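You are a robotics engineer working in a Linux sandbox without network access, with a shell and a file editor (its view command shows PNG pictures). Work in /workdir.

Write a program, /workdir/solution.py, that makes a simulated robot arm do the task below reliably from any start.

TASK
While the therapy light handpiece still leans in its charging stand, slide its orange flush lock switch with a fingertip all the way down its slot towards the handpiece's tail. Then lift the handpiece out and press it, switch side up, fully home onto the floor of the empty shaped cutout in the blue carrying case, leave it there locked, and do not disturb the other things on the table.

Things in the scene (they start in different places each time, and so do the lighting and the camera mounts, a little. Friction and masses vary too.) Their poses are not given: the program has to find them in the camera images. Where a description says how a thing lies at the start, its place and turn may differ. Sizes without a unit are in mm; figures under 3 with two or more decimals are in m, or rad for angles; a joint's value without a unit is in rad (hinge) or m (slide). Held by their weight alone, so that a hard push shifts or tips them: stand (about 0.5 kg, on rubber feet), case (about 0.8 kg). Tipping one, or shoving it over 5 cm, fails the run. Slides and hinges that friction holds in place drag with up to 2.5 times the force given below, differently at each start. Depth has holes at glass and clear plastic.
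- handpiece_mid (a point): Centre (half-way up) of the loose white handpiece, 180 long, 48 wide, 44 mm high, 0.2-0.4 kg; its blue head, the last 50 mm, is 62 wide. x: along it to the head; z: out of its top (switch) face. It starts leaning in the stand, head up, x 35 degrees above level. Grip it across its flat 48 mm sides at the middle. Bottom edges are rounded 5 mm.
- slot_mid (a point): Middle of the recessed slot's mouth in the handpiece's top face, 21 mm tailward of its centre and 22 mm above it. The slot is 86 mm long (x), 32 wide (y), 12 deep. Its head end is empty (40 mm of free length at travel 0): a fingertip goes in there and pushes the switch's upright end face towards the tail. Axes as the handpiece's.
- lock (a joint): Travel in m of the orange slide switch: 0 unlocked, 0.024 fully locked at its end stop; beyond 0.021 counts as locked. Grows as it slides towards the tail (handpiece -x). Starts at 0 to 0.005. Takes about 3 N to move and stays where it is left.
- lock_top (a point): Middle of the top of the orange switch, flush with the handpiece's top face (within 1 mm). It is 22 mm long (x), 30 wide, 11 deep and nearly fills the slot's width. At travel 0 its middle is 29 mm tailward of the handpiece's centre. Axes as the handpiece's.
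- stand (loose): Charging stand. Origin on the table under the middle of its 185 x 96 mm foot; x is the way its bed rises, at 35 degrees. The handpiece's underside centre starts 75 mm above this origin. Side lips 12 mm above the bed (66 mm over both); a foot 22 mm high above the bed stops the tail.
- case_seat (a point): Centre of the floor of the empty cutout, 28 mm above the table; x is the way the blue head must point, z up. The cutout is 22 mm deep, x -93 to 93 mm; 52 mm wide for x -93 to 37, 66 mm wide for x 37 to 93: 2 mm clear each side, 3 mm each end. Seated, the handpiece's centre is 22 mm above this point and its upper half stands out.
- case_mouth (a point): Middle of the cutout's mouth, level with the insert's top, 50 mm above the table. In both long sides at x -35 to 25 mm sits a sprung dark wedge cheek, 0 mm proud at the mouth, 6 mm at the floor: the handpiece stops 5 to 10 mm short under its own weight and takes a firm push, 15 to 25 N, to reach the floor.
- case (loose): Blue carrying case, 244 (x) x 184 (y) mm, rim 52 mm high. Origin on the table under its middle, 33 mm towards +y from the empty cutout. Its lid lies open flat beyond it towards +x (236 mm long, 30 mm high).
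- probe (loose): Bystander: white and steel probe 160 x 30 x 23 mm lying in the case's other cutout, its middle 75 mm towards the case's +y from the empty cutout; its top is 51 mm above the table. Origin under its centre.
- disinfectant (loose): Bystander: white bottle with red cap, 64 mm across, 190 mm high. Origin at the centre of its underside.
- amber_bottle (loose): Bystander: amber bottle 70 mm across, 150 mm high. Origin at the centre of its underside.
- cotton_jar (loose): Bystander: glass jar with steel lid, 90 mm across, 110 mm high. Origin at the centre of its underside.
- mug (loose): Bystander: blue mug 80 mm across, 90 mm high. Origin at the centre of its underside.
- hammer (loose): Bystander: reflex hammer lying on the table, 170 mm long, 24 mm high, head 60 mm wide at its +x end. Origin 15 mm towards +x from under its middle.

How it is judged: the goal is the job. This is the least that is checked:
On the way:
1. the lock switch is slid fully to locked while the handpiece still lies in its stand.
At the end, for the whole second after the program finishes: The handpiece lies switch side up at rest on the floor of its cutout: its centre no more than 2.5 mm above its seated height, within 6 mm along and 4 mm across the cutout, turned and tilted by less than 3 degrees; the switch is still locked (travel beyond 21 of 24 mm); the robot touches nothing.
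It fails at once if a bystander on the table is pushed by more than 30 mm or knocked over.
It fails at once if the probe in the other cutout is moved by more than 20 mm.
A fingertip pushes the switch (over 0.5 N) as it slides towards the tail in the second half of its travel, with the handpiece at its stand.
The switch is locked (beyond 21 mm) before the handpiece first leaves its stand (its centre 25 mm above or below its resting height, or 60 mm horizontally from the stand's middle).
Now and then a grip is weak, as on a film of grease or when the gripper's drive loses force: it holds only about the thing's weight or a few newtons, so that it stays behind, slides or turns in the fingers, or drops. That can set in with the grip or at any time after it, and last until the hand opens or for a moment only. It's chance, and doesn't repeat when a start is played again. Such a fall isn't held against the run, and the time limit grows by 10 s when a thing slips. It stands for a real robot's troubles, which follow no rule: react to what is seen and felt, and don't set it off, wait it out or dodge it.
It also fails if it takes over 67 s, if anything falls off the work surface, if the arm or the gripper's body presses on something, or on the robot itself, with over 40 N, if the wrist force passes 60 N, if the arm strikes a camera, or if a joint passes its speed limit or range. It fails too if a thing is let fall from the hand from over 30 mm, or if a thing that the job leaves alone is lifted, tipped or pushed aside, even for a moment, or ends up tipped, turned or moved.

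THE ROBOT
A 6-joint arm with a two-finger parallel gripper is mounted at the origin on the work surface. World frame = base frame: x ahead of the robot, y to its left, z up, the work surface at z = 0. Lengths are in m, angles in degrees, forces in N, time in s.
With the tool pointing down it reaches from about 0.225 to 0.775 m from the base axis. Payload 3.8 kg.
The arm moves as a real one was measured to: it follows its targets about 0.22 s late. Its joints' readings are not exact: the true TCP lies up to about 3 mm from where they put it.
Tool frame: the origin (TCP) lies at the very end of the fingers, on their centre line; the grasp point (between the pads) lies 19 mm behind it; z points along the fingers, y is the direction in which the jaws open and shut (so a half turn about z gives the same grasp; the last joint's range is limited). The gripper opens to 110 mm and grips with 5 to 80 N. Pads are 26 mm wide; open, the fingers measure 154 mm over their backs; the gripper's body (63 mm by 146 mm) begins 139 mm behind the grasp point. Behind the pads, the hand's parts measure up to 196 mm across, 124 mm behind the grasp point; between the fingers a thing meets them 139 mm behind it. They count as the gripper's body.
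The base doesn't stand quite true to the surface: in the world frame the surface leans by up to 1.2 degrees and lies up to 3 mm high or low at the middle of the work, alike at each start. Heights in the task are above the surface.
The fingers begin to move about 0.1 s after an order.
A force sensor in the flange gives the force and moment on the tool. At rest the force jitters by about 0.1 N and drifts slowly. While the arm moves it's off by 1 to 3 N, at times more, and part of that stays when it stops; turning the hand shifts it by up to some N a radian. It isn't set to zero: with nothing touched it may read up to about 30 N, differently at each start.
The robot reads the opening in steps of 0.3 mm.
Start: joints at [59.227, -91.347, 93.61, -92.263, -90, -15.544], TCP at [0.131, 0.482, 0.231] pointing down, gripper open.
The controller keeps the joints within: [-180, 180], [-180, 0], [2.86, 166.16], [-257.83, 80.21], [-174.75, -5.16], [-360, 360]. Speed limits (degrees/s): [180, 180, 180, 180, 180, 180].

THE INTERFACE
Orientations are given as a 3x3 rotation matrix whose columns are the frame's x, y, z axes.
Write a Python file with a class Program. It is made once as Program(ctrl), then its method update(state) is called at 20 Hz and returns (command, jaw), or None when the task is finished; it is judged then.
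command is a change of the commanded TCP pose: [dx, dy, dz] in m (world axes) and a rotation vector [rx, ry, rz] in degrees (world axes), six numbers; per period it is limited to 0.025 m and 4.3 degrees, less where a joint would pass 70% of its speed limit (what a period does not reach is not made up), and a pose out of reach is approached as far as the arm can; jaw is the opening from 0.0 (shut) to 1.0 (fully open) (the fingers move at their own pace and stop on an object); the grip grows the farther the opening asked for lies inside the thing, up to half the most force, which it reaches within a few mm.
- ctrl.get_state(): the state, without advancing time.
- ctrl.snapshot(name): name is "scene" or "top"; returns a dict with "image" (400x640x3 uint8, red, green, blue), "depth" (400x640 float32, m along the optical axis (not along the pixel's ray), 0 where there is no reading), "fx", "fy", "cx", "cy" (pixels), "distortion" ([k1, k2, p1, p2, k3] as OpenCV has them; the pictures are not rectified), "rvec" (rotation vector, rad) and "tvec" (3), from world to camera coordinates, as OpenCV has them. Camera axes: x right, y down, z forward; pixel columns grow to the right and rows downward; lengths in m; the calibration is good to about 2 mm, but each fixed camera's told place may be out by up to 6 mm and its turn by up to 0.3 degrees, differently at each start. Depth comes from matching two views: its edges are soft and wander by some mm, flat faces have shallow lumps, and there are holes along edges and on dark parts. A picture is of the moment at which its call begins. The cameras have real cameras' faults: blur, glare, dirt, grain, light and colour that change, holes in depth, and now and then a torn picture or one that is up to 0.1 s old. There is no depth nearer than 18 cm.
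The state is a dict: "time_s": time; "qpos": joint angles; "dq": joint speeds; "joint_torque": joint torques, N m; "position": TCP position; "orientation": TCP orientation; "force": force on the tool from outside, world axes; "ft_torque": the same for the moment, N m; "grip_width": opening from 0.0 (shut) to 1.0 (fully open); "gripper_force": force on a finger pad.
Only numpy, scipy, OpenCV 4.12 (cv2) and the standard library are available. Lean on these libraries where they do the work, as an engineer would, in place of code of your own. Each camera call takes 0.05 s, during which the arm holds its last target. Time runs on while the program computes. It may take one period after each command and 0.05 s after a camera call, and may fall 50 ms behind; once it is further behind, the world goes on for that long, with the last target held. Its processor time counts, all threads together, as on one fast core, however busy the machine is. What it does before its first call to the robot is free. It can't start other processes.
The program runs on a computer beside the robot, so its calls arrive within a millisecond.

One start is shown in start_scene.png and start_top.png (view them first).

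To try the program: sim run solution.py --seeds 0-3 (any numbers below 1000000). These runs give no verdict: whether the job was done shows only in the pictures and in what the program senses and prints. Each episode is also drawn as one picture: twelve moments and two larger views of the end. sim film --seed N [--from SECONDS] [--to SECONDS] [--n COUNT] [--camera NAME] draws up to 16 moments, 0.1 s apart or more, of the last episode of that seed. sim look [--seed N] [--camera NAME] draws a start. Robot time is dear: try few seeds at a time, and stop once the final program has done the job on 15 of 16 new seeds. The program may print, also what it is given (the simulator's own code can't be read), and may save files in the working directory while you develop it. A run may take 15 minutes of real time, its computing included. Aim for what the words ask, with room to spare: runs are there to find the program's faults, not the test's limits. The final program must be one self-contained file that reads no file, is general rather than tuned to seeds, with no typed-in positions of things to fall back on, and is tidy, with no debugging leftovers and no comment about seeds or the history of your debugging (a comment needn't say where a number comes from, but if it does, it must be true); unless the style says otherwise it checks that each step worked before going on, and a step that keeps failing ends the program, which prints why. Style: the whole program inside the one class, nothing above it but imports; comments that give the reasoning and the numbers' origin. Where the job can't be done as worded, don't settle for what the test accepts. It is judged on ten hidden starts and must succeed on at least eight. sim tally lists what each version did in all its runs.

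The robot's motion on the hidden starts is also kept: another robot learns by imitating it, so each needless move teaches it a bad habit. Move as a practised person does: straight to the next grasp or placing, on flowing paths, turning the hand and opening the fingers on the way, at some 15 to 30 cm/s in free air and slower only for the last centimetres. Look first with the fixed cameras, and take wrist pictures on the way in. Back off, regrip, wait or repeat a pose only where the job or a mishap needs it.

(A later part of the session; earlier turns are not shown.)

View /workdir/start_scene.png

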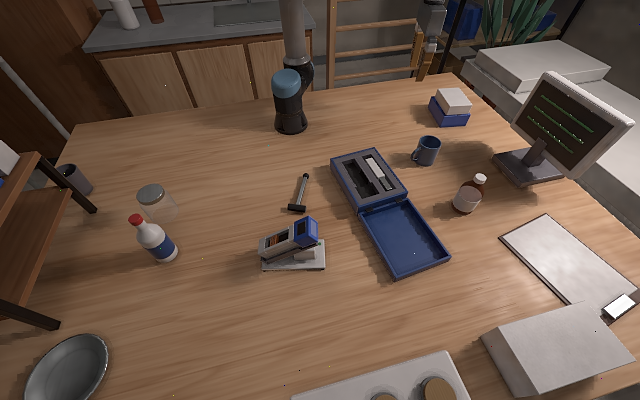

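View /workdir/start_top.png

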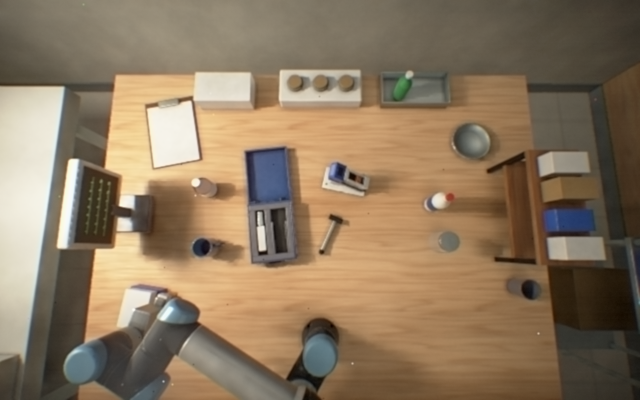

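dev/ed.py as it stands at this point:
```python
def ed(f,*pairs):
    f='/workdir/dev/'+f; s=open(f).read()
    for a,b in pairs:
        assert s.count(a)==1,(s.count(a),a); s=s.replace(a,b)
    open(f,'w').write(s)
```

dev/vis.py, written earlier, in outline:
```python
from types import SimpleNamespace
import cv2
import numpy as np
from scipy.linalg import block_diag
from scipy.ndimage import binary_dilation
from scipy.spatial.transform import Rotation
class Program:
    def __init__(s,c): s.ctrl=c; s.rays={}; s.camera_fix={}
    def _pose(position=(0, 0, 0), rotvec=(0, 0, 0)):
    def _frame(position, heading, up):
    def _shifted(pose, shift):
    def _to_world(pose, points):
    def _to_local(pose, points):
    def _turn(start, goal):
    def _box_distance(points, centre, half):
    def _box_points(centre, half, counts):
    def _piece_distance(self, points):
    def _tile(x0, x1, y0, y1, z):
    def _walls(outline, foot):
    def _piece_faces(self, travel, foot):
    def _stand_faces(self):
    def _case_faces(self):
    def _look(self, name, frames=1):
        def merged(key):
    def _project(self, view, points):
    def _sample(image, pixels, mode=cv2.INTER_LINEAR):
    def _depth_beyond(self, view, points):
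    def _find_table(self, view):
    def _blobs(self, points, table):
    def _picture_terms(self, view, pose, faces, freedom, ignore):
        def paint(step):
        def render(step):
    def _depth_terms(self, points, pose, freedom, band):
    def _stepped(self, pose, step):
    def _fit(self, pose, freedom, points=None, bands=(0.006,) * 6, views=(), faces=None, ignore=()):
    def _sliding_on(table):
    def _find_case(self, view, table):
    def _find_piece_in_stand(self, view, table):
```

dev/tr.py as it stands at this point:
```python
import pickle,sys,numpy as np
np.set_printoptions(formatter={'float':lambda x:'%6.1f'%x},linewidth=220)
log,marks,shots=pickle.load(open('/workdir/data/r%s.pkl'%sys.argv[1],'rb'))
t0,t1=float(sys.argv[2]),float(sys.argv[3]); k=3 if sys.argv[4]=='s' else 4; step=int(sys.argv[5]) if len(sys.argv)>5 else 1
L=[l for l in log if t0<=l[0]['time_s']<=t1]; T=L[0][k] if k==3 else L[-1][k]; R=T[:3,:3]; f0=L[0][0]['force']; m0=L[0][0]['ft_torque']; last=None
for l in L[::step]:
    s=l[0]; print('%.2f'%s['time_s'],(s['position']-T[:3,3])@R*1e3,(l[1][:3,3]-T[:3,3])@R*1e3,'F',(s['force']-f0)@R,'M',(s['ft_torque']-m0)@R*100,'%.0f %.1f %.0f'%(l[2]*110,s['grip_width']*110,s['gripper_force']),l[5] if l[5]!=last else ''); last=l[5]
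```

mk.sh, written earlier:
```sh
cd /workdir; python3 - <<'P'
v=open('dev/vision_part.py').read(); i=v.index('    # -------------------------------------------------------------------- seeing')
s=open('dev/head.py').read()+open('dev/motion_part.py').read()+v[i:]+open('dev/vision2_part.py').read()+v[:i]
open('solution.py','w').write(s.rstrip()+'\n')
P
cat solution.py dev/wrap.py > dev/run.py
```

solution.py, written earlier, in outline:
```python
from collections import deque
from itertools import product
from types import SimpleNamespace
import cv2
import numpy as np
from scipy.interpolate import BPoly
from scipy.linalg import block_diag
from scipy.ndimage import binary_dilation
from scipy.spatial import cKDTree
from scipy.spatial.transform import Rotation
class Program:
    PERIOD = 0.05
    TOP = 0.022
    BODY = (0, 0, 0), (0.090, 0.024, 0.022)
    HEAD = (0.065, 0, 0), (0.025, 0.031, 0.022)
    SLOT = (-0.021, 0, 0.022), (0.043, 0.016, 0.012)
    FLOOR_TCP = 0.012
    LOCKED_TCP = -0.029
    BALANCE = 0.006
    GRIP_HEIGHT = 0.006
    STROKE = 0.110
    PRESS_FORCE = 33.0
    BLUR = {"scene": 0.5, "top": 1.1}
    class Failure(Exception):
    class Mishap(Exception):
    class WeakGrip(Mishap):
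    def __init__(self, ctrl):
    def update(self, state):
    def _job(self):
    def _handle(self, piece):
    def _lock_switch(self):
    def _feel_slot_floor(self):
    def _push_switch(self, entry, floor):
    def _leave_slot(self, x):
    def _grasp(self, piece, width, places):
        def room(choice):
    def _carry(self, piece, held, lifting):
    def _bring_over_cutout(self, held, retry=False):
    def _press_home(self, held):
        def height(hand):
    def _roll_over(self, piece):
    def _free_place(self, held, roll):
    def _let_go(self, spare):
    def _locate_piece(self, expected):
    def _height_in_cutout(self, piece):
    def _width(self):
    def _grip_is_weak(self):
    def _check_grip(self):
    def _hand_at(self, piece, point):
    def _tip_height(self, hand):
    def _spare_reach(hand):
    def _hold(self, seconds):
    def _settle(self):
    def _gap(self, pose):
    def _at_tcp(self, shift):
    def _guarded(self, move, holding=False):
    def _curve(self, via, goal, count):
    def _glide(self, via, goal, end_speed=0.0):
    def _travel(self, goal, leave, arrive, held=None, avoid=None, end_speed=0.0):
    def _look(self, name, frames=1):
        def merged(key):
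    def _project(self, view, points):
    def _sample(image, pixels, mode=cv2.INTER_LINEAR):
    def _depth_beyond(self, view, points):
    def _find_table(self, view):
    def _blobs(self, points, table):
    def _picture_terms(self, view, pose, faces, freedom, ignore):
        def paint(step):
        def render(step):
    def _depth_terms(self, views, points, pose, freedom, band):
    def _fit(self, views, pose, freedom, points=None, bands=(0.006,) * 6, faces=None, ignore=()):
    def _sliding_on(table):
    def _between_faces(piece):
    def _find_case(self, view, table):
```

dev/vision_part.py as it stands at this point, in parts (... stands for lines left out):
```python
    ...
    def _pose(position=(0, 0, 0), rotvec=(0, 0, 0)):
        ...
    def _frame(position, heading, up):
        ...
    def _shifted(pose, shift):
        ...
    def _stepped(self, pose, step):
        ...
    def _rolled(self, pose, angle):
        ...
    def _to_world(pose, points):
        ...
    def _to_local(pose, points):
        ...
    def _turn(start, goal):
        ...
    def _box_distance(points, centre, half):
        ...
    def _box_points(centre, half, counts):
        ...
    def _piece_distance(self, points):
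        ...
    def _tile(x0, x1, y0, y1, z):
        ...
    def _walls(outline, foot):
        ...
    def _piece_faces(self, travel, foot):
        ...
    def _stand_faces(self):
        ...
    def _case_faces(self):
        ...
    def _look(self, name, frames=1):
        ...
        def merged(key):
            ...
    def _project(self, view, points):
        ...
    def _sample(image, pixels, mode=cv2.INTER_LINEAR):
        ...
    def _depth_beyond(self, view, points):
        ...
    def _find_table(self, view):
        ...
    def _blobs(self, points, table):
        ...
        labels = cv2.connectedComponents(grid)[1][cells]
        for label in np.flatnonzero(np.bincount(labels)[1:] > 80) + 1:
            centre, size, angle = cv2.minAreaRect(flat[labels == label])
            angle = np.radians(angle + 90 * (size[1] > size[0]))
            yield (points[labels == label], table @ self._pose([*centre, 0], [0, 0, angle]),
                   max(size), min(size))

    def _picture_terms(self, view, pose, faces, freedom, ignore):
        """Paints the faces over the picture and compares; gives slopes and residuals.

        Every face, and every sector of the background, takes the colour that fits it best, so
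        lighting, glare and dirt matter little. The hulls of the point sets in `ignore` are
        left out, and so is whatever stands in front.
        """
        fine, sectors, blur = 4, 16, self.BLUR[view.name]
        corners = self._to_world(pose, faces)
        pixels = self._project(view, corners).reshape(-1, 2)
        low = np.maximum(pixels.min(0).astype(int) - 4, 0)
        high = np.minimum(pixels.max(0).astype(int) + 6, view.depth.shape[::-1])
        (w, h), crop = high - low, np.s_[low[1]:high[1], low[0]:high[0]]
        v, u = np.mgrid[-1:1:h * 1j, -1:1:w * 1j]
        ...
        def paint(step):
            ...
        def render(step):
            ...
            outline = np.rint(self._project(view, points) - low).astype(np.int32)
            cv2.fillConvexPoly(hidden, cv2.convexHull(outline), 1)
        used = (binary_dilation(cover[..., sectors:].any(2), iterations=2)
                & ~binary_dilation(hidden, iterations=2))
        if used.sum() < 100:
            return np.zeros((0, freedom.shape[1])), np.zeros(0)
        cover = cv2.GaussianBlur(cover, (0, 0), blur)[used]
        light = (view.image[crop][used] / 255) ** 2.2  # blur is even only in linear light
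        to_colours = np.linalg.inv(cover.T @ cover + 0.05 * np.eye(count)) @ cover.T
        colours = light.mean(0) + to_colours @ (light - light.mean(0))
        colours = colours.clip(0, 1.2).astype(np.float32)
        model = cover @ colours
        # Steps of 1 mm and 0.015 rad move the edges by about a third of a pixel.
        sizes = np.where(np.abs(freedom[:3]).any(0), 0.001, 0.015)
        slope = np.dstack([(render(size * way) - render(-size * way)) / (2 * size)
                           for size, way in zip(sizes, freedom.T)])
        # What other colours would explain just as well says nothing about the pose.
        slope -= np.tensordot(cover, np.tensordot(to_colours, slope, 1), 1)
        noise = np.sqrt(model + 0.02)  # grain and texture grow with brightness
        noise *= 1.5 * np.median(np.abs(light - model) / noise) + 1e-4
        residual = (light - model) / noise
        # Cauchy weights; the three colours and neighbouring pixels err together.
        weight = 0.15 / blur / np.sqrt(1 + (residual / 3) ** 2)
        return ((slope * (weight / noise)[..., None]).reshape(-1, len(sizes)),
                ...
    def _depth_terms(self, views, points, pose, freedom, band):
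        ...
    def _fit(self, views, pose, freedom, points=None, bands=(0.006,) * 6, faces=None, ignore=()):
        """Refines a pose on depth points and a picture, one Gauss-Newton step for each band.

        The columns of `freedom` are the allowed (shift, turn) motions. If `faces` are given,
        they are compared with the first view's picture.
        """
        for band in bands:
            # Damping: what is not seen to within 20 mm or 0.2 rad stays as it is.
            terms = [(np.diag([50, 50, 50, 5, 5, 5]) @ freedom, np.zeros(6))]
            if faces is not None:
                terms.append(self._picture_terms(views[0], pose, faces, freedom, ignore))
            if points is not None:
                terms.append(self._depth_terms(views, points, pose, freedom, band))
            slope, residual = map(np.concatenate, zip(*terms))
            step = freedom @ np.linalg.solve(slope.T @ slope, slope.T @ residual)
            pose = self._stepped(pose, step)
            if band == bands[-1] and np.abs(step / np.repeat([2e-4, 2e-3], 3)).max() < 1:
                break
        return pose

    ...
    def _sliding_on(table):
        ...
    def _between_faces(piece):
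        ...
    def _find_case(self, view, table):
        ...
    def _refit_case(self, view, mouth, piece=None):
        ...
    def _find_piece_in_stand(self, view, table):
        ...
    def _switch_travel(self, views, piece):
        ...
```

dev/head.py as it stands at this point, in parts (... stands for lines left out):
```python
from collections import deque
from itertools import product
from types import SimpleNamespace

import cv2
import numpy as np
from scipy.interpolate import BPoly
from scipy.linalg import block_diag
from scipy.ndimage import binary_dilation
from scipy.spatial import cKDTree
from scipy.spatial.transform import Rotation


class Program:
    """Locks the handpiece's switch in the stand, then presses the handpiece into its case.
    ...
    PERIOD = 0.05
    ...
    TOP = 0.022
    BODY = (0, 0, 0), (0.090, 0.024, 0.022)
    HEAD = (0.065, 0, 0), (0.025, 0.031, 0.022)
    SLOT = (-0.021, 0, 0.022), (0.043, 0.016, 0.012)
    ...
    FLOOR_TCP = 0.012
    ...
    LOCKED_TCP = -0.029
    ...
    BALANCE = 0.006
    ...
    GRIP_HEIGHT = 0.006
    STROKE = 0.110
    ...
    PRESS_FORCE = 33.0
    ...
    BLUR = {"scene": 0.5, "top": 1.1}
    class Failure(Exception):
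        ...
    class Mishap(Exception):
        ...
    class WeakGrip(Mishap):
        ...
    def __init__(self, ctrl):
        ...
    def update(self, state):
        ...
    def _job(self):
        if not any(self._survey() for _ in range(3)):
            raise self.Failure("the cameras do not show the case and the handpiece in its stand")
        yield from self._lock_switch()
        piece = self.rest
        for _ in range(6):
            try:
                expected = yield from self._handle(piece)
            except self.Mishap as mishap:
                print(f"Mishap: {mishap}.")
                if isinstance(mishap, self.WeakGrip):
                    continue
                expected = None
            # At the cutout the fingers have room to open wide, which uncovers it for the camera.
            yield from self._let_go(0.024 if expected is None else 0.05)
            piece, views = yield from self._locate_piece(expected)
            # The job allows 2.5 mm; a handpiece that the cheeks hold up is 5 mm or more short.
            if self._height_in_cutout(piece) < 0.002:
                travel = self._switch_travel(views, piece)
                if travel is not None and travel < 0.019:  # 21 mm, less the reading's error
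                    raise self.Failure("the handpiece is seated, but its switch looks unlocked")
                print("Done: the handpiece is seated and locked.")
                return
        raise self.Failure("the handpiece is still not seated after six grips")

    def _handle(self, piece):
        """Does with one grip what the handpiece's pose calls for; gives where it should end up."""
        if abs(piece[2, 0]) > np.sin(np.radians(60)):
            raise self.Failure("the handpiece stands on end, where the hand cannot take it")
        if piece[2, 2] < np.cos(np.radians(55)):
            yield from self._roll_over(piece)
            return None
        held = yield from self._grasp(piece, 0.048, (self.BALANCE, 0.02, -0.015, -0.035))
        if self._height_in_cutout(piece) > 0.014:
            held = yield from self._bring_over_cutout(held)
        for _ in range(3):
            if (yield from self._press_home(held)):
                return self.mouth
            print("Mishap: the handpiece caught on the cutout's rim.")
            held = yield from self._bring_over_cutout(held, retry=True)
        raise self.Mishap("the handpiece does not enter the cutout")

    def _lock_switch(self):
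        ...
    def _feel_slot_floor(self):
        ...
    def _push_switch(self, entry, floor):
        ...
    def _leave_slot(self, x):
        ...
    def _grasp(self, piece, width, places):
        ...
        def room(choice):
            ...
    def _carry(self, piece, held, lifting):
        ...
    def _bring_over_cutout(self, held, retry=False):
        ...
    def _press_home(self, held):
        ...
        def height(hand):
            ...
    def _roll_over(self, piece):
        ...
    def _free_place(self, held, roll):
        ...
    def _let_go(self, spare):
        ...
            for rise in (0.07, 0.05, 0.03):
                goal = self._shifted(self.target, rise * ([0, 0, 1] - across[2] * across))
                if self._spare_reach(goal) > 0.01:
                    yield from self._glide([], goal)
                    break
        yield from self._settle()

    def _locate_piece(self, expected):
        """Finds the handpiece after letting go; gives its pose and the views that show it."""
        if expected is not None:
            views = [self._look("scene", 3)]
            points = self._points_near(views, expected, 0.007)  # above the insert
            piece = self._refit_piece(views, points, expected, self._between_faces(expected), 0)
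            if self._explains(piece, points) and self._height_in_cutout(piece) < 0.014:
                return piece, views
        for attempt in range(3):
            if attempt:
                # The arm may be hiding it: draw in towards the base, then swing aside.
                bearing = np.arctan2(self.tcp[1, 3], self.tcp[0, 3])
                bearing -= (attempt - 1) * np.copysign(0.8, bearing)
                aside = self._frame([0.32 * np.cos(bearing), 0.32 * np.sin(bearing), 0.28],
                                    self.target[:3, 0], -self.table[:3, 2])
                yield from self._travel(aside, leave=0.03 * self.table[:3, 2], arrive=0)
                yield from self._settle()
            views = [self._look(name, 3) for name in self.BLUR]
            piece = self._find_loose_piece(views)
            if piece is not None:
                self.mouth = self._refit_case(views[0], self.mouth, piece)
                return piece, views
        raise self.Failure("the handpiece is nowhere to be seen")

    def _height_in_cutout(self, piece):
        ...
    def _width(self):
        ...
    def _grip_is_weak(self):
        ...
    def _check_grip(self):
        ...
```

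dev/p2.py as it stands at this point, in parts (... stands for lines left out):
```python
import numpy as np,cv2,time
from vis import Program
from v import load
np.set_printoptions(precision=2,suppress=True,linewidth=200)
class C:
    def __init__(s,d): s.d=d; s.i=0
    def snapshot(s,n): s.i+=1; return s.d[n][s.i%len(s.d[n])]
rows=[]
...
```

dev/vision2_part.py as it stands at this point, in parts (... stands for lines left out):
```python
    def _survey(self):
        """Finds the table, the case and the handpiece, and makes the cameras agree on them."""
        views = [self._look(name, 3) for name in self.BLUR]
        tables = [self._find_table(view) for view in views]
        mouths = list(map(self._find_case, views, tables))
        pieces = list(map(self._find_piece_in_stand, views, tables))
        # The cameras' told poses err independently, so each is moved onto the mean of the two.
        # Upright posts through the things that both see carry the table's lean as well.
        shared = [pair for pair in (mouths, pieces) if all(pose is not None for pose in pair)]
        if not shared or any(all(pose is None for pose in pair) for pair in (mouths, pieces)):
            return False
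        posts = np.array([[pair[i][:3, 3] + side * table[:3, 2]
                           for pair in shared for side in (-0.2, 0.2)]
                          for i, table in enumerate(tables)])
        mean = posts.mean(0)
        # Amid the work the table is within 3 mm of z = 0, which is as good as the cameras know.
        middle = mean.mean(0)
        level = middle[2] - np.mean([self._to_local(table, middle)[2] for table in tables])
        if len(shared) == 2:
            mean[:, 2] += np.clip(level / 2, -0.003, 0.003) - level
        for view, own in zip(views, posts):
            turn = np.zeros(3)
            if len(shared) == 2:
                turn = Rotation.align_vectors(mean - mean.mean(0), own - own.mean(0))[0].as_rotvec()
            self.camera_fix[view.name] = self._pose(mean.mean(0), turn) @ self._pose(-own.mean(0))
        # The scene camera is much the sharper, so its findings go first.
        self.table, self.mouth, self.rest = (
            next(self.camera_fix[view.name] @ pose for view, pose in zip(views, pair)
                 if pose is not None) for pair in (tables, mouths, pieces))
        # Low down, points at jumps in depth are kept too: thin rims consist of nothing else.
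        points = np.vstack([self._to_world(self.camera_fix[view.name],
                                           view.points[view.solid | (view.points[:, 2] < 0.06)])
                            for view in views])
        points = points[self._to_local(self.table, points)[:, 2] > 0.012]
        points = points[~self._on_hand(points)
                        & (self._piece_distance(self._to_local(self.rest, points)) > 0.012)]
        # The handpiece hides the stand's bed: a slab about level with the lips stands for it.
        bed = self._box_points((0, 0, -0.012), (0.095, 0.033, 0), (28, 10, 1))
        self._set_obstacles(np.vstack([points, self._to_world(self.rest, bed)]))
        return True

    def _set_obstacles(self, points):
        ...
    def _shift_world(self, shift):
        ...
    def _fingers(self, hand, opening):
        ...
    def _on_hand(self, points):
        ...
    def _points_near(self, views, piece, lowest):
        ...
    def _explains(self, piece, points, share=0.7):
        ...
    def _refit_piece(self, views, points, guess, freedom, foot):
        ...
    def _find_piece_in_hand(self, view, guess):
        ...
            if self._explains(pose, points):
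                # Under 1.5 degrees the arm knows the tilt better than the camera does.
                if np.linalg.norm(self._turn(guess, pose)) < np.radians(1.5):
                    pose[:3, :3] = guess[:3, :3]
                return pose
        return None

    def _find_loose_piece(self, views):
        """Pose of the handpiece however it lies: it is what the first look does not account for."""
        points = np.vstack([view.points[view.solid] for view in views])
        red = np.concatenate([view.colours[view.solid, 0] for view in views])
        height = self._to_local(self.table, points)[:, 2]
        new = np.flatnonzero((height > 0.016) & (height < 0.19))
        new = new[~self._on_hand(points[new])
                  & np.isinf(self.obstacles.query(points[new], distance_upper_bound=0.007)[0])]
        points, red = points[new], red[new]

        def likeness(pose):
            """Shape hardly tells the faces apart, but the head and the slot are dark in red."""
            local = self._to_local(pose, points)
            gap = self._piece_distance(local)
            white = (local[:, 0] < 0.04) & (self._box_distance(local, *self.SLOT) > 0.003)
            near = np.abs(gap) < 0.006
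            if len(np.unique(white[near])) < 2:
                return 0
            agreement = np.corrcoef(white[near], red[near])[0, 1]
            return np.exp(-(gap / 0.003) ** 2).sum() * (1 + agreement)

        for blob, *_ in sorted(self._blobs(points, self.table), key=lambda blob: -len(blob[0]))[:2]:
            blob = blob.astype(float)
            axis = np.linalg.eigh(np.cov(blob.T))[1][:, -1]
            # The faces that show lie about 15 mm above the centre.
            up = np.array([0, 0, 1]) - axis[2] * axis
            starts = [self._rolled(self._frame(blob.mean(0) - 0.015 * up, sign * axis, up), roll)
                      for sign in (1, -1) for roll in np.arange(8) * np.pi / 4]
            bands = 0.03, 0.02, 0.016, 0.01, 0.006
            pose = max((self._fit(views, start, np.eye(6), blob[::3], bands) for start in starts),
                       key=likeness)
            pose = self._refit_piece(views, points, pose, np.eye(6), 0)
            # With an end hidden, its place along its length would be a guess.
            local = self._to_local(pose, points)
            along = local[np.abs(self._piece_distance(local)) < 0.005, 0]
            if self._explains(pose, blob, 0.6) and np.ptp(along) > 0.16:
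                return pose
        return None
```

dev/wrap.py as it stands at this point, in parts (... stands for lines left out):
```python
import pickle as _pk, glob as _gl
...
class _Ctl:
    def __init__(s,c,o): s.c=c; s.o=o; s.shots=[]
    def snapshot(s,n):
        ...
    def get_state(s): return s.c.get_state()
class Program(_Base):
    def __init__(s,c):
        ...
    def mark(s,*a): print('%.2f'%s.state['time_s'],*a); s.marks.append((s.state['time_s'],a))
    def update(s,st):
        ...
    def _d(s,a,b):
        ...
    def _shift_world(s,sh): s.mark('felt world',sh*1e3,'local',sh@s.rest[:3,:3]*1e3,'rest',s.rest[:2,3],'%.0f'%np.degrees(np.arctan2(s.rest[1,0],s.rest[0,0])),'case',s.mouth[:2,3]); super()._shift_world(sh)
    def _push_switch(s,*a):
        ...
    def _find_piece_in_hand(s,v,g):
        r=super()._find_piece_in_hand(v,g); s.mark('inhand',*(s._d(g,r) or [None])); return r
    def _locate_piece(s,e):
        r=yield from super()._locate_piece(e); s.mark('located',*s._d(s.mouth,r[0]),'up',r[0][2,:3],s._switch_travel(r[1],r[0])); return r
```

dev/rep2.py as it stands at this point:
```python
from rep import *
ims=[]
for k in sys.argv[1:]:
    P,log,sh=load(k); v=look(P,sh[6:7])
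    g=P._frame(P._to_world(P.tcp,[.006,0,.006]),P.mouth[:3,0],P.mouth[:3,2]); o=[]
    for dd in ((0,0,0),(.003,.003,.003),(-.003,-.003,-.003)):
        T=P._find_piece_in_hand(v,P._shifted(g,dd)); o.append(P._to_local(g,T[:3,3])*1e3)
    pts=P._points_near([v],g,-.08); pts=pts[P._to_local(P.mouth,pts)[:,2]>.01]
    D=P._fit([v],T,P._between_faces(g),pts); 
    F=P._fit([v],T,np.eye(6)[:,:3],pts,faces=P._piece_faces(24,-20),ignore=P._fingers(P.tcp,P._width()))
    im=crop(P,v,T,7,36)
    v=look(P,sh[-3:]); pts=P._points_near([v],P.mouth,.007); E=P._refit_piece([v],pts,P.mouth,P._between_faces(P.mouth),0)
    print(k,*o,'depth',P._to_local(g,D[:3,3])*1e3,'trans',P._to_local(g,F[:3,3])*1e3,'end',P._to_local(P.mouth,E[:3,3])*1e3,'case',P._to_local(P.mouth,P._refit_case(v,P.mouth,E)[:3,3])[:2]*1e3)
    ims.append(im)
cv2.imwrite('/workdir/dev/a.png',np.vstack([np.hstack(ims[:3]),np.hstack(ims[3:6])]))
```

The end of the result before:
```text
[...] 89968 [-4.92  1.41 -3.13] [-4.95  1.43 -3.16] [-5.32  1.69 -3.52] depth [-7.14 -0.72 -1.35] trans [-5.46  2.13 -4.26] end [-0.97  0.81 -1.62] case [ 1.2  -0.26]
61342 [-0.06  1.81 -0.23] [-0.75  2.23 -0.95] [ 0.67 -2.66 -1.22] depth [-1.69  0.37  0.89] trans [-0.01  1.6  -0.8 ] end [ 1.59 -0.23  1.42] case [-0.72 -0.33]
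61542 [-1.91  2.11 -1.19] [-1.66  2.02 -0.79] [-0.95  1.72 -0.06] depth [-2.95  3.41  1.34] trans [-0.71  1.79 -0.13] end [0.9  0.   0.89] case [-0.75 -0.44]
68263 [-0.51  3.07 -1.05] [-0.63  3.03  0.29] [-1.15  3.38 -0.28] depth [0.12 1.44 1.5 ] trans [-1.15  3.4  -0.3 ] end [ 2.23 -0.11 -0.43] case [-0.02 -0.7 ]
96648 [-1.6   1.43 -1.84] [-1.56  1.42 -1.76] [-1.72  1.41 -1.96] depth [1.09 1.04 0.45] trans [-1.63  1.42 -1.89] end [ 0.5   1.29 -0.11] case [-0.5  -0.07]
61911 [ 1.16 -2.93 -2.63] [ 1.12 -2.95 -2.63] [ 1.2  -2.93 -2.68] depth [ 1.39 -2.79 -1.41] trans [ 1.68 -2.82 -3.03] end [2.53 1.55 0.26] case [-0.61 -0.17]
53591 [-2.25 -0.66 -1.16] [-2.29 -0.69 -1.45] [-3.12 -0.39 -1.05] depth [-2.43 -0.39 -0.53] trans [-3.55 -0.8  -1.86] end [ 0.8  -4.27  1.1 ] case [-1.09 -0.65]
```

```bash
cd /workdir/dev; python3 - <<'E'
from ed import ed
ed('vision_part.py',
('''        for band in bands:
            # Damping: what is not seen to within 20 mm or 0.2 rad stays as it is.
            terms = [(np.diag([50, 50, 50, 5, 5, 5]) @ freedom, np.zeros(6))]
''','''        for index, band in enumerate(bands):
            # Damping: what is not seen to within a quarter of the band stays as it is.
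            terms = [(np.diag([1, 1, 1, 0.05, 0.05, 0.05]) @ freedom * 4 / band, np.zeros(6))]
            # Two steps on a softened picture keep the fit from locking onto the wrong edge.
            soften = 1.2 if index < 2 else 0
'''),
("faces, freedom, ignore))","faces, freedom, ignore, soften))"),
("faces, freedom, ignore):","faces, freedom, ignore, soften):"),
("if band == bands[-1] and np.abs","if index > 2 and band == bands[-1] and np.abs"),
("4, 16, self.BLUR[view.name]","4, 16, np.hypot(self.BLUR[view.name], soften)"),
("        light = (view.image[crop][used] / 255) ** 2.2  # blur is even only in linear light\n","        light = (view.image[crop] / 255) ** 2.2  # blur is even only in linear light\n        light = gaussian_filter(light, (soften, soften, 0))[used]\n"),
('''        sizes = np.where(np.abs(freedom[:3]).any(0), 0.001, 0.015)
''','''        sizes = np.where(np.abs(freedom[:3]).any(0), 0.001, 0.015)
        # Apparent size is a poor guide to range, so that is left to the depth.
        sight = np.r_[(view.pose - pose)[:3, 3], 0, 0, 0]
        freedom = freedom - np.outer(sight, sight @ freedom) / (sight @ sight)
'''))
ed('head.py',("import binary_dilation","import binary_dilation, gaussian_filter"))
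ed('p2.py',("from vis import","import sys; sys.path.insert(0,'/workdir')\nfrom solution import"))
E
sh mk.sh; cd /workdir; OMP_NUM_THREADS=1 python3 dev/p2.py; cd /workdir/dev;python3 rep2.py 85455 89968 61342 61542 68263 96648 61911 53591
```

```text
0 scene [ 535.12 -161.11   57.69] 5.63 [539.72 131.32 104.56] 89.16 rel [  4.6  292.44] dist 296.2 0.0035000000000000066 t 0.047 0.092
0 top [ 541.27 -158.95   53.21] 5.47 [543.31 133.21  99.31] 88.66 rel [  2.04 292.16] dist 295.8 0.0005000000000000039 t 0.040 0.051
1 scene [573.99 194.37  53.58] -2.30 [ 579.9  -264.6    91.24] 119.48 rel [   5.91 -458.97] dist 460.5 0.0005000000000000039 t 0.042 0.073
1 top [566.81 203.6   53.01] -2.42 [ 573.71 -257.96   89.54] 119.83 rel [   6.9  -461.56] dist 463.1 -0.003999999999999993 t 0.039 0.047
2 scene [ 503.31 -296.06   44.97] -11.28 [584.66 126.56  95.49] 71.98 rel [ 81.35 422.62] dist 433.3 0.0020000000000000052 t 0.041 0.075
2 top [ 510.73 -298.12   53.47] -11.25 [592.17 123.51 102.12] 71.82 rel [ 81.44 421.64] dist 432.2 3.469446951953614e-18 t 0.040 0.059
3 scene [496.66 131.71  49.43] -8.53 [ 577.65 -257.81   91.24] 108.60 rel [  81.   -389.52] dist 400.0 0.0010000000000000044 t 0.039 0.081
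3 top [497.59 126.47  54.61] -8.62 [ 578.66 -263.5    96.99] 108.01 rel [  81.07 -389.97] dist 400.6 -0.0054999999999999945 t 0.039 0.052
4 scene [ 506.12 -121.55   55.57] -7.99 [593.06 146.44 102.76] 57.20 rel [ 86.95 267.99] dist 285.7 -0.000499999999999997 t 0.043 0.085
4 top [ 502.93 -122.56   42.01] -8.21 [595.5  146.5   89.03] 56.88 rel [ 92.57 269.07] dist 288.4 -0.0019999999999999983 t 0.040 0.060
5 scene [530.83 135.6   55.5 ] -11.42 [ 523.55 -212.64   95.84] 71.15 rel [  -7.28 -348.24] dist 350.6 0.0015000000000000048 t 0.044 0.068
5 top [528.74 137.97  50.98] -12.24 [ 519.15 -210.98   90.41] 71.00 rel [  -9.58 -348.95] dist 351.3 3.469446951953614e-18 t 0.040 0.047
85455 [2.87 1.22 3.7 ] [2.68 1.32 3.3 ] [2.36 1.31 3.22] depth [2.4  1.35 3.53] trans [1.92 1.61 2.43] end [1.39 2.37 1.17] case [-1.17 -0.15]
89968 [-4.    0.75 -2.  ] [-3.57  0.38 -1.38] [-3.88  0.6  -1.82] depth [-4.15 -0.54 -1.47] trans [-3.58  0.28 -1.48] end [ 0.48  0.13 -0.48] case [ 1.8  -0.32]
61342 [0.11 1.77 0.15] [0.82 1.63 1.05] [0.21 1.47 0.23] depth [-0.37  1.46  0.89] trans [ 0.27  1.89 -0.28] end [ 2.29 -0.41  2.6 ] case [ 1.48 -0.6 ]
61542 [-1.    1.75  0.1 ] [-0.86  1.73  0.25] [-0.52  1.53  0.61] depth [-1.26  1.54  1.15] trans [-0.38  1.66  0.4 ] end [ 1.28 -0.35  1.8 ] case [-0.69 -0.62]
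68263 [1.23 1.58 1.62] [1.41 1.42 2.05] [0.74 1.94 1.14] depth [0.63 1.52 1.32] trans [1.24 1.65 1.05] end [ 2.56 -0.24 -0.19] case [ 0.11 -0.98]
96648 [-0.6   1.65 -0.61] [-0.29  1.74 -0.31] [-0.77  1.61 -0.79] depth [-0.59  1.49  0.3 ] trans [-0.68  1.64 -0.64] end [0.5  1.26 0.  ] case [-0.6  -0.21]
61911 [ 1.45 -2.7  -2.09] [ 1.43 -2.7  -2.09] [ 1.47 -2.69 -2.08] depth [ 1.32 -2.72 -1.61] trans [ 1.9  -2.67 -2.57] end [2.36 1.59 0.27] case [1.66 0.1 ]
53591 [-2.24  0.99  0.05] [-2.29  1.51 -0.55] [-2.54 -0.48 -0.8 ] depth [-2.43 -0.49 -0.42] trans [-2.4   0.84 -0.08] end [0.61 1.65 0.09] case [-0.55 -0.84]
```

```bash
cd /workdir/dev; python3 - <<'E'
from ed import ed
ed('head.py',
('''            points = self._points_near(views, expected, 0.007)  # above the insert
            piece = self._refit_piece(views, points, expected, self._between_faces(expected), 0)
            if self._explains(piece, points) and self._height_in_cutout(piece) < 0.014:
''','''            piece = self._find_piece_in_cutout(views[0])
            if piece is not None:
'''),
("def _locate_piece(self, expected):","def _locate_piece(self, pressed):"),("        if expected is not None:","        if pressed:"),
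("expected = yield from","pressed = yield from"),("                expected = None","                pressed = False"),
("0.024 if expected is None else 0.05","0.05 if pressed else 0.024"),("_locate_piece(expected)","_locate_piece(pressed)"),
("gives where it should end up.","True if it pressed it home."),
("self._roll_over(piece)\n            return None","self._roll_over(piece)\n            return False"),("                return self.mouth","                return True"))
ed('head.py',("_locate_piece(pressed)","_locate_piece()"),("def _locate_piece(self, pressed):","def _locate_piece(self):"),
("        if pressed:","        if np.linalg.norm((self.tcp - self.mouth)[:2, 3]) < 0.05:"))
ed('wrap.py',("_locate_piece(s,e)","_locate_piece(s)"),("_locate_piece(e)","_locate_piece()"))
ed('vision2_part.py',('''    def _find_loose_piece(''','''    def _find_piece_in_cutout(self, view):
        """Pose of the handpiece if it lies in the cutout, whether fully home or not."""
        points = self._points_near([view], self.mouth, 0.007)  # above the insert
        piece = self._refit_piece([view], points, self.mouth, self._between_faces(self.mouth), 0)
        if not self._explains(piece, points) or self._height_in_cutout(piece) > 0.014:
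            return None
        # Depth smooths the slot over, so the height is taken from the flats beyond its ends.
        x, y, z = self._to_local(piece, points).T
        height = self._to_local(self.mouth, points)[:, 2] - self.TOP
        flats = [(abs(y) < 0.016) & (abs(z - self.TOP) < 0.008) & (x > start) & (x < end)
                 for start, end in ((0.029, 0.081), (-0.083, -0.070))]
        heights = [np.median(height[flat]) for flat in flats if flat.sum() > 12]
        if not heights:
            return None
        return self._shifted(
            piece, (np.mean(heights) - self._height_in_cutout(piece)) * self.mouth[:3, 2])

    def _find_loose_piece('''))
ed('rep2.py',("E=P._refit_piece([v],pts,P.mouth,P._between_faces(P.mouth),0)","E=P._find_piece_in_cutout(v)"))
E
sh mk.sh; cd /workdir/dev; python3 rep2.py 85455 89968 61342 61542 68263 96648 61911 53591 | sed 's/ .*end/ end/'
cat > inj_drop.py <<'E'

_W=Program
class Program(_W):
    did=False
    def _check_grip(s):
        a,b=s.rest[:2,3],s.mouth[:2,3]
        if not s.did and (s.tcp[:2,3]-a)@(b-a)/((b-a)@(b-a))>FRAC: s.did=s.state['time_s']; s.mark('INJECT drop')
        if s.did and s.state['time_s']-s.did<.4: s.opening=.052 if s.state['time_s']-s.did<.18 else .03
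        super()._check_grip()
E
cd ..; (cat dev/run.py dev/inj_drop.py; echo FRAC=0.3) > dev/inj.py; sim run dev/inj.py --seeds 106
```

```text
85455 end [1.39 2.37 1.03] case [-1.23 -0.29]
89968 end [ 0.48  0.13 -0.45] case [ 1.8  -0.32]
61342 end [ 2.29 -0.41  0.24] case [ 1.75 -0.54]
61542 end [ 1.28 -0.35  1.37] case [-0.69 -0.62]
68263 end [ 2.56 -0.24  0.12] case [ 0.11 -0.97]
96648 end [ 0.5   1.26 -0.55] case [-0.6  -0.21]
61911 end [2.36 1.59 0.01] case [1.66 0.1 ]
53591 end [0.61 1.65 0.91] case [-0.55 -0.84]
seed 106: ran (20.16 s, 0.36 s of it while the program computed)
  peaks (forces smoothed over 0.04 s; joint_speed as a share of its limit): {'wrist_N': 29.75, 'joint_speed': 0.38}
  printed:
    5.85 slid 21.6
    5.85 felt world [ 0.05 -0.27  0.61] local [ 0.13 -0.    0.66] rest [0.62 0.31] 104 case [ 0.59 -0.33]
    9.05 INJECT drop
    Mishap: the handpiece slipped out of the fingers.
    10.50 located [ 32.48 359.07 -28.16] [ 0.31  0.57 59.46] up [ 0.01 -0.    1.  ] 0.024500000000000004
    15.36 inhand [ 0.82 -0.82  0.66] [-0. -0.  0.]
    18.71 located [0.53 0.83 0.16] [-0.   0.3  0. ] up [0.01 0.01 1.  ] 0.024500000000000004
    Done: the handpiece is seated and locked.
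    key 00068 end 18.71
seed 106 drawn, picture: /workdir/pics/film_25_106.png
1 run
```

```bash
cd /workdir/dev; python3 - <<'E'
from ed import ed
ed('head.py',("if self._height_in_cutout(piece) < 0.002:","if pressed and self._height_in_cutout(piece) < 0.0022:"))
E
sh mk.sh; cd /workdir
(cat dev/run.py dev/inj_drop.py; echo FRAC=0.07) > dev/inj.py; sim run dev/inj.py --seeds 109
(cat dev/run.py dev/inj_drop.py; echo FRAC=0.6) > dev/inj.py; sim run dev/inj.py --seeds 110
cat > dev/inj_side.py <<'E'

_W=Program
class Program(_W):
    did=False
    def _handle(s,piece):
        if not s.did:
            s.did=True; s.mark('INJECT roll to side')
            yield from s._roll_over(s._rolled(piece,SIDE*np.pi/2)); return False
        return (yield from super()._handle(piece))
E
(cat dev/run.py dev/inj_side.py; echo SIDE=1) > dev/inj.py; sim run dev/inj.py --seeds 108
cat > dev/inj_off.py <<'E'

_W=Program
class Program(_W):
    n=0; g=0
    def _survey(s):
        r=super()._survey(); _Base._shift_world(s,-.012*s.rest[:3,0]); return r
    def _grasp(s,piece,*a):
        s.g+=1
        if s.g==1: piece=piece@s._pose([0,0,.003],[0,.25,0])
        return (yield from super()._grasp(piece,*a))
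    def _press_home(s,held):
        s.n+=1
        return (yield from super()._press_home(held@s._pose([0,.009,0]) if s.n==1 else held))
E
cat dev/run.py dev/inj_off.py > dev/inj.py; sim run dev/inj.py --seeds 117
```

```text
seed 109: stopped at 27.33 s: the force at the wrist passed 60 N (27.33 s, 0.73 s of it while the program computed)
  peaks (forces smoothed over 0.04 s; joint_speed as a share of its limit): {'wrist_N': 63.08, 'joint_speed': 0.6}
  printed:
    7.46 slid 23.6
    7.46 felt world [ 0.12  0.44 -1.88] local [-0.72 -0.   -1.8 ] rest [ 0.6  -0.26] 79 case [0.49 0.13]
    10.21 INJECT drop
    Mishap: the handpiece slipped out of the fingers.
    11.06 located [ 121.49 -367.49    7.39] [-94.99 116.96  30.33] up [-0.58 -0.01 -0.82] None
    Mishap: the fingers did not close on the handpiece's sides.
    15.16 located [ -21.55 -217.84  -28.36] [-177.72  -26.9     0.28] up [ 0.02 -0.01 -1.  ] None
    Mishap: the fingers did not close on the handpiece's sides.
    19.37 located [ 124.36 -367.71    6.97] [-95.3  117.34  31.93] up [-0.58  0.02 -0.82] None
    Mishap: the fingers met something on the way to the handpiece.
    22.82 located [ 109.22 -354.     10.23] [  87.94  -61.69 -107.71] up [-0.59  0.8   0.04] None
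    Mishap: the fingers met something on the way to the handpiece.
    25.65 located [ 103.05 -360.55    3.21] [  89.64  -58.95 -105.1 ] up [-0.59  0.8   0.03] None
seed 109 drawn, picture: /workdir/pics/film_26_109.png
1 run
seed 110: stopped at 36.04 s: the program stopped with an error, or used up its computing time (36.04 s, 0.94 s of it while the program computed)
  peaks (forces smoothed over 0.04 s; joint_speed as a share of its limit): {'wrist_N': 54.49, 'joint_speed': 0.62}
  printed:
    Traceback (most recent call last):
      File "/workdir/dev/inj.py", line 1102, in update
        print('key',k,'end %.2f'%st['time_s']); _pk.dump((s.log,s.marks,s.ctrl.shots),open('/workdir/data/r%s.pkl'%k,'wb'))
                                                ~~~~~~~~^^^^^^^^^^^^^^^^^^^^^^^^^^^^^^^^^^^^^^^^^^^^^^^^^^^^^^^^^^^^^^^^^^^
    OSError: [Errno 27] File too large
    6.89 slid 21.9
    6.89 felt world [-0.05  0.05  3.46] local [2.05 0.   2.79] rest [ 0.63 -0.25] 78 case [0.61 0.16]
    10.50 INJECT drop
    Mishap: the handpiece slipped out of the fingers.
    11.95 located [   2.32 -388.71    7.19] [-87.71 121.18  28.27] up [-0.58 -0.01 -0.81] None
    Mishap: the fingers met something on the way to the handpiece.
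    15.99 located [  35.34 -175.93  -28.31] [-179.21   10.96   -0.28] up [ 0.02 -0.02 -1.  ] None
    25.12 located [   3.28 -388.22    7.74] [-87.48 121.39  28.28] up [-0.58 -0.01 -0.81] None
    Mishap: the fingers met something on the way to the handpiece.
    28.80 located [  14.95 -408.84    6.04] [ 21.05 -23.9   74.47] up [0.5  0.01 0.86] None
    Mishap: the fingers did not close on the handpiece's sides.
    32.01 located [  19.37 -390.13    9.4 ] [  88.89  -57.22 -100.58] up [-0.56  0.83  0.02] None
    Mishap: the fingers did not close on the handpiece's sides.
    35.74 located [-260.45 -300.87  -19.47] [-83.5    1.89  -7.83] up [ 0.08 -0.99  0.12] None
    Stopped: the handpiece is still not seated after six grips.
    key 92424 end 35.74
seed 110 drawn, picture: /workdir/pics/film_27_110.png
1 run
seed 108: ran (31.21 s, 0.41 s of it while the program computed)
  peaks (forces smoothed over 0.04 s; joint_speed as a share of its limit): {'wrist_N': 31.56, 'joint_speed': 0.6}
  printed:
    6.22 slid 19.9
    6.22 felt world [ 0.12 -1.12  0.11] local [-0.85  0.    0.74] rest [0.62 0.1 ] 97 case [ 0.53 -0.35]
    6.87 INJECT roll to side
    14.62 located [176.19 450.81   6.02] [-103.23  111.34   33.1 ] up [-0.57 -0.   -0.82] None
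    Mishap: the fingers did not close on the handpiece's sides.
    19.02 located [-60.31 525.19 -27.97] [  0.41   0.35 168.19] up [-0.01 -0.    1.  ] 0.02
    25.91 inhand [-3.99 -0.37 -0.84] [ 0. -0. -0.]
    29.76 located [0.34 1.07 1.15] [0.   0.44 0.  ] up [0.01 0.   1.  ] 0.024500000000000004
    Done: the handpiece is seated and locked.
    key 60955 end 29.76
seed 108 drawn, picture: /workdir/pics/film_28_108.png
1 run
seed 117: stopped at 46.58 s: the program stopped with an error, or used up its computing time (46.58 s, 1.03 s of it while the program computed)
  peaks (forces smoothed over 0.04 s; joint_speed as a share of its limit): {'wrist_N': 45.45, 'joint_speed': 0.46}
  printed:
    Traceback (most recent call last):
      File "/workdir/dev/inj.py", line 1102, in update
        print('key',k,'end %.2f'%st['time_s']); _pk.dump((s.log,s.marks,s.ctrl.shots),open('/workdir/data/r%s.pkl'%k,'wb'))
                                                ~~~~~~~~^^^^^^^^^^^^^^^^^^^^^^^^^^^^^^^^^^^^^^^^^^^^^^^^^^^^^^^^^^^^^^^^^^^
    OSError: [Errno 27] File too large
    5.88 slid 21.5
    5.88 felt world [-0.02  5.53  4.16] local [6.92 0.   0.16] rest [0.55 0.1 ] 90 case [ 0.51 -0.26]
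    10.62 inhand [-3.74 -1.23 -5.1 ] [  0.  -13.6   0. ]
    Mishap: the handpiece has shifted in the fingers.
    11.17 inhand [ 1.63  0.16 -0.37] [-0. -0. -0.]
    Mishap: the handpiece caught on the cutout's rim.
    12.17 inhand [-0.75 -0.44  0.43] [-0. -0. -0.]
    Mishap: the handpiece caught on the cutout's rim.
    12.67 inhand [0.52 0.23 0.68] [ 0. -0. -0.]
    Mishap: the handpiece caught on the cutout's rim.
    13.22 inhand [-1.01 -0.65 -1.64] [ 0. -0. -0.]
    Mishap: the handpiece does not enter the cutout.
    14.42 located [ 26.91 386.9    7.03] [-109.09  106.48   34.43] up [-0.58 -0.01 -0.82] None
    Mishap: the fingers did not close on the handpiece's sides.
    19.12 located [19.8   0.81 10.21] [-29.11  -2.67  -2.62] up [ 0.07 -0.47  0.88] 0.03000000000000001
    Mishap: the fingers met something on the way to the handpiece.
    23.12 located [2.51 5.42 9.08] [152.21  -0.86   1.49] up [ 0.04  0.45 -0.89] None
    31.48 located [ 14.25 382.45   6.59] [-110.23  105.54   35.6 ] up [-0.58 -0.   -0.81] None
    Mishap: the fingers did not close on the handpiece's sides.
    36.17 located [-333.66  -43.55  -28.39] [  0.51  -1.17 -26.83] up [0.03 0.03 1.  ] 0.03000000000000001
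    42.13 inhand [-7.55 -1.38 -2.04] [ 0. -0.  0.]
    42.13 inhand [-7.84 -1.69 -2.84] [ 0. -0.  0.]
    46.13 located [ 15.39 384.41   6.69] [-110.95  104.86   35.34] up [-0.58 -0.01 -0.81] None
    Stopped: the handpiece is still not seated after six grips.
    key 95870 end 46.13
seed 117 drawn, picture: /workdir/pics/film_29_117.png
1 run
```

```bash
cd /workdir; sim film --seed 108 --from 11.6 --to 14.4 --n 12 --camera scene; python3 dev/tr.py 60955 11.3 14.6 m 2; ls -t pics | head -1; cp pics/$(ls -t pics | head -1) dev/a.png
```

View /workdir/dev/a.png

View /workdir/pics/film_27_110.png

```text
picture: /workdir/pics/part_1_108.png
11.32 [ -84.1  491.2  -10.0] [ -83.9  491.3  -13.0] F [   0.0    0.0    0.0] M [   0.0    0.0    0.0] 26 44.9 40 _handle>_roll_over
11.42 [ -84.0  491.3  -11.1] [ -84.0  491.3  -11.1] F [   0.6   -0.1    3.0] M [  77.3  -23.0  -18.4] 26 44.9 40 
11.52 [ -83.9  491.3  -12.0] [ -84.0  491.3  -11.1] F [   0.5   -0.3    3.1] M [  81.9  -23.9  -18.7] 57 44.9 40 _handle>_roll_over>_hold
11.62 [ -84.0  491.3  -11.8] [ -84.0  491.3  -11.1] F [   0.2   -0.5    4.3] M [ 107.1  -30.3   -1.1] 57 51.7 0 
11.72 [ -84.0  491.2  -11.4] [ -84.1  490.7  -10.7] F [   0.1   -0.4    4.3] M [ 104.6  -29.1    0.8] 57 56.3 0 _handle>_roll_over>_glide
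11.82 [ -84.0  491.3  -11.2] [ -85.1  486.4   -7.6] F [   0.2    0.3    4.0] M [ 115.7  -32.4    0.6] 57 56.9 0 
11.92 [ -84.2  490.5  -10.5] [ -86.9  478.6   -2.0] F [   0.1    0.2    4.2] M [ 112.0  -29.5    1.2] 57 56.9 0 
12.02 [ -85.0  487.4   -8.3] [ -88.3  472.3    2.5] F [   0.2    1.0    3.2] M [ 111.7  -30.1    0.6] 57 56.9 0 
12.12 [ -86.1  482.0   -4.5] [ -89.1  468.5    5.2] F [   0.1    0.2    3.4] M [ 103.7  -29.3    0.5] 57 56.9 0 
12.22 [ -87.2  476.3   -0.5] [ -89.4  467.3    6.1] F [  -0.3   -0.1    3.7] M [ 105.6  -29.0    0.5] 57 56.9 0 
12.32 [ -88.2  471.9    2.7] [ -89.5  466.8    8.9] F [   0.5   -0.2    3.4] M [ 106.6  -29.8    0.2] 57 56.9 0 
12.42 [ -88.9  469.3    4.9] [ -89.8  465.4   17.2] F [   0.2   -0.1    3.5] M [ 101.2  -28.7    0.6] 57 56.9 0 
12.52 [ -89.3  467.7    8.1] [ -90.3  463.3   28.7] F [  -0.0    0.1    2.8] M [  97.3  -27.8    0.8] 57 56.9 0 
12.62 [ -89.7  466.1   14.2] [ -90.6  461.8   37.4] F [  -0.3   -0.3    2.6] M [  84.9  -24.5    2.0] 57 56.9 0 
12.72 [ -90.2  464.2   22.3] [ -90.9  460.6   44.5] F [  -0.0   -0.6    2.3] M [ 101.8  -28.9    0.8] 57 56.9 0 
12.82 [ -90.9  462.9   30.1] [ -91.2  459.4   51.0] F [  -0.2   -1.3    3.2] M [ 126.7  -38.4    0.6] 57 56.9 0 
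12.92 [ -91.9  461.9   37.0] [ -91.4  458.3   57.5] F [  -0.1   -0.9    2.8] M [ 153.6  -48.0    2.7] 57 56.9 0 
13.02 [ -93.0  461.0   43.3] [ -91.7  457.1   64.4] F [  -0.1   -1.6    3.3] M [ 181.6  -54.0    3.4] 57 56.9 0 
13.12 [ -94.1  459.9   49.4] [ -92.0  455.7   72.5] F [  -0.1   -0.6    3.1] M [ 213.5  -62.8    7.1] 57 56.9 0 
13.22 [ -95.1  458.6   56.0] [ -92.4  453.8   83.1] F [  -0.4   -1.2    3.1] M [ 246.3  -72.4    7.2] 57 56.9 0 
13.32 [ -95.8  457.0   64.0] [ -92.8  452.4   91.1] F [  -0.3   -0.3    3.8] M [ 286.2  -79.2   10.0] 57 56.9 0 
13.42 [ -95.2  455.3   74.0] [ -92.9  451.6   96.0] F [  -0.6    0.6    4.1] M [ 325.0  -86.8    9.1] 57 56.9 0 
13.52 [ -94.0  453.9   83.6] [ -93.0  451.3   97.6] F [   0.2   -0.3    3.7] M [ 332.3  -87.1   10.7] 57 56.9 0 
13.62 [ -93.3  452.7   90.5] [ -93.0  451.3  100.6] F [  -0.0   -0.1    4.1] M [ 334.0  -86.0   11.8] 57 56.9 0 _let_go>_glide
13.72 [ -93.1  451.9   94.8] [ -92.8  451.3  109.5] F [  -0.3   -0.8    2.6] M [ 335.6  -84.6   11.0] 57 56.9 0 
13.82 [ -93.1  451.6   99.0] [ -92.6  451.2  124.3] F [   0.0   -0.4    2.4] M [ 335.2  -83.9   12.4] 57 56.9 0 
13.92 [ -92.9  451.4  106.3] [ -92.3  451.2  139.9] F [  -0.5   -0.6    2.3] M [ 336.2  -84.9   12.4] 57 56.9 0 
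14.02 [ -92.6  451.2  117.7] [ -92.1  451.1  152.0] F [  -0.2   -0.4    3.2] M [ 336.2  -83.1   11.2] 57 56.9 0 
14.12 [ -92.2  451.1  130.9] [ -92.0  451.1  160.6] F [  -0.1   -0.6    3.4] M [ 336.7  -84.3   12.3] 57 56.9 0 
14.22 [ -91.9  451.0  143.3] [ -91.9  451.1  165.8] F [   0.2   -0.8    2.9] M [ 334.7  -84.3   11.6] 57 56.9 0 
14.32 [ -91.8  451.0  153.4] [ -91.9  451.1  167.6] F [  -0.3   -0.8    3.7] M [ 336.4  -83.5   12.0] 57 56.9 0 
14.42 [ -91.8  451.0  160.4] [ -91.9  451.1  167.6] F [  -0.2   -0.9    3.8] M [ 335.7  -83.4   11.3] 57 56.9 0 _let_go>_settle
14.52 [ -91.8  451.0  164.4] [ -91.9  451.1  167.6] F [  -0.1   -1.2    4.1] M [ 335.3  -82.8   12.1] 57 56.9 0 
part_1_108.png
```

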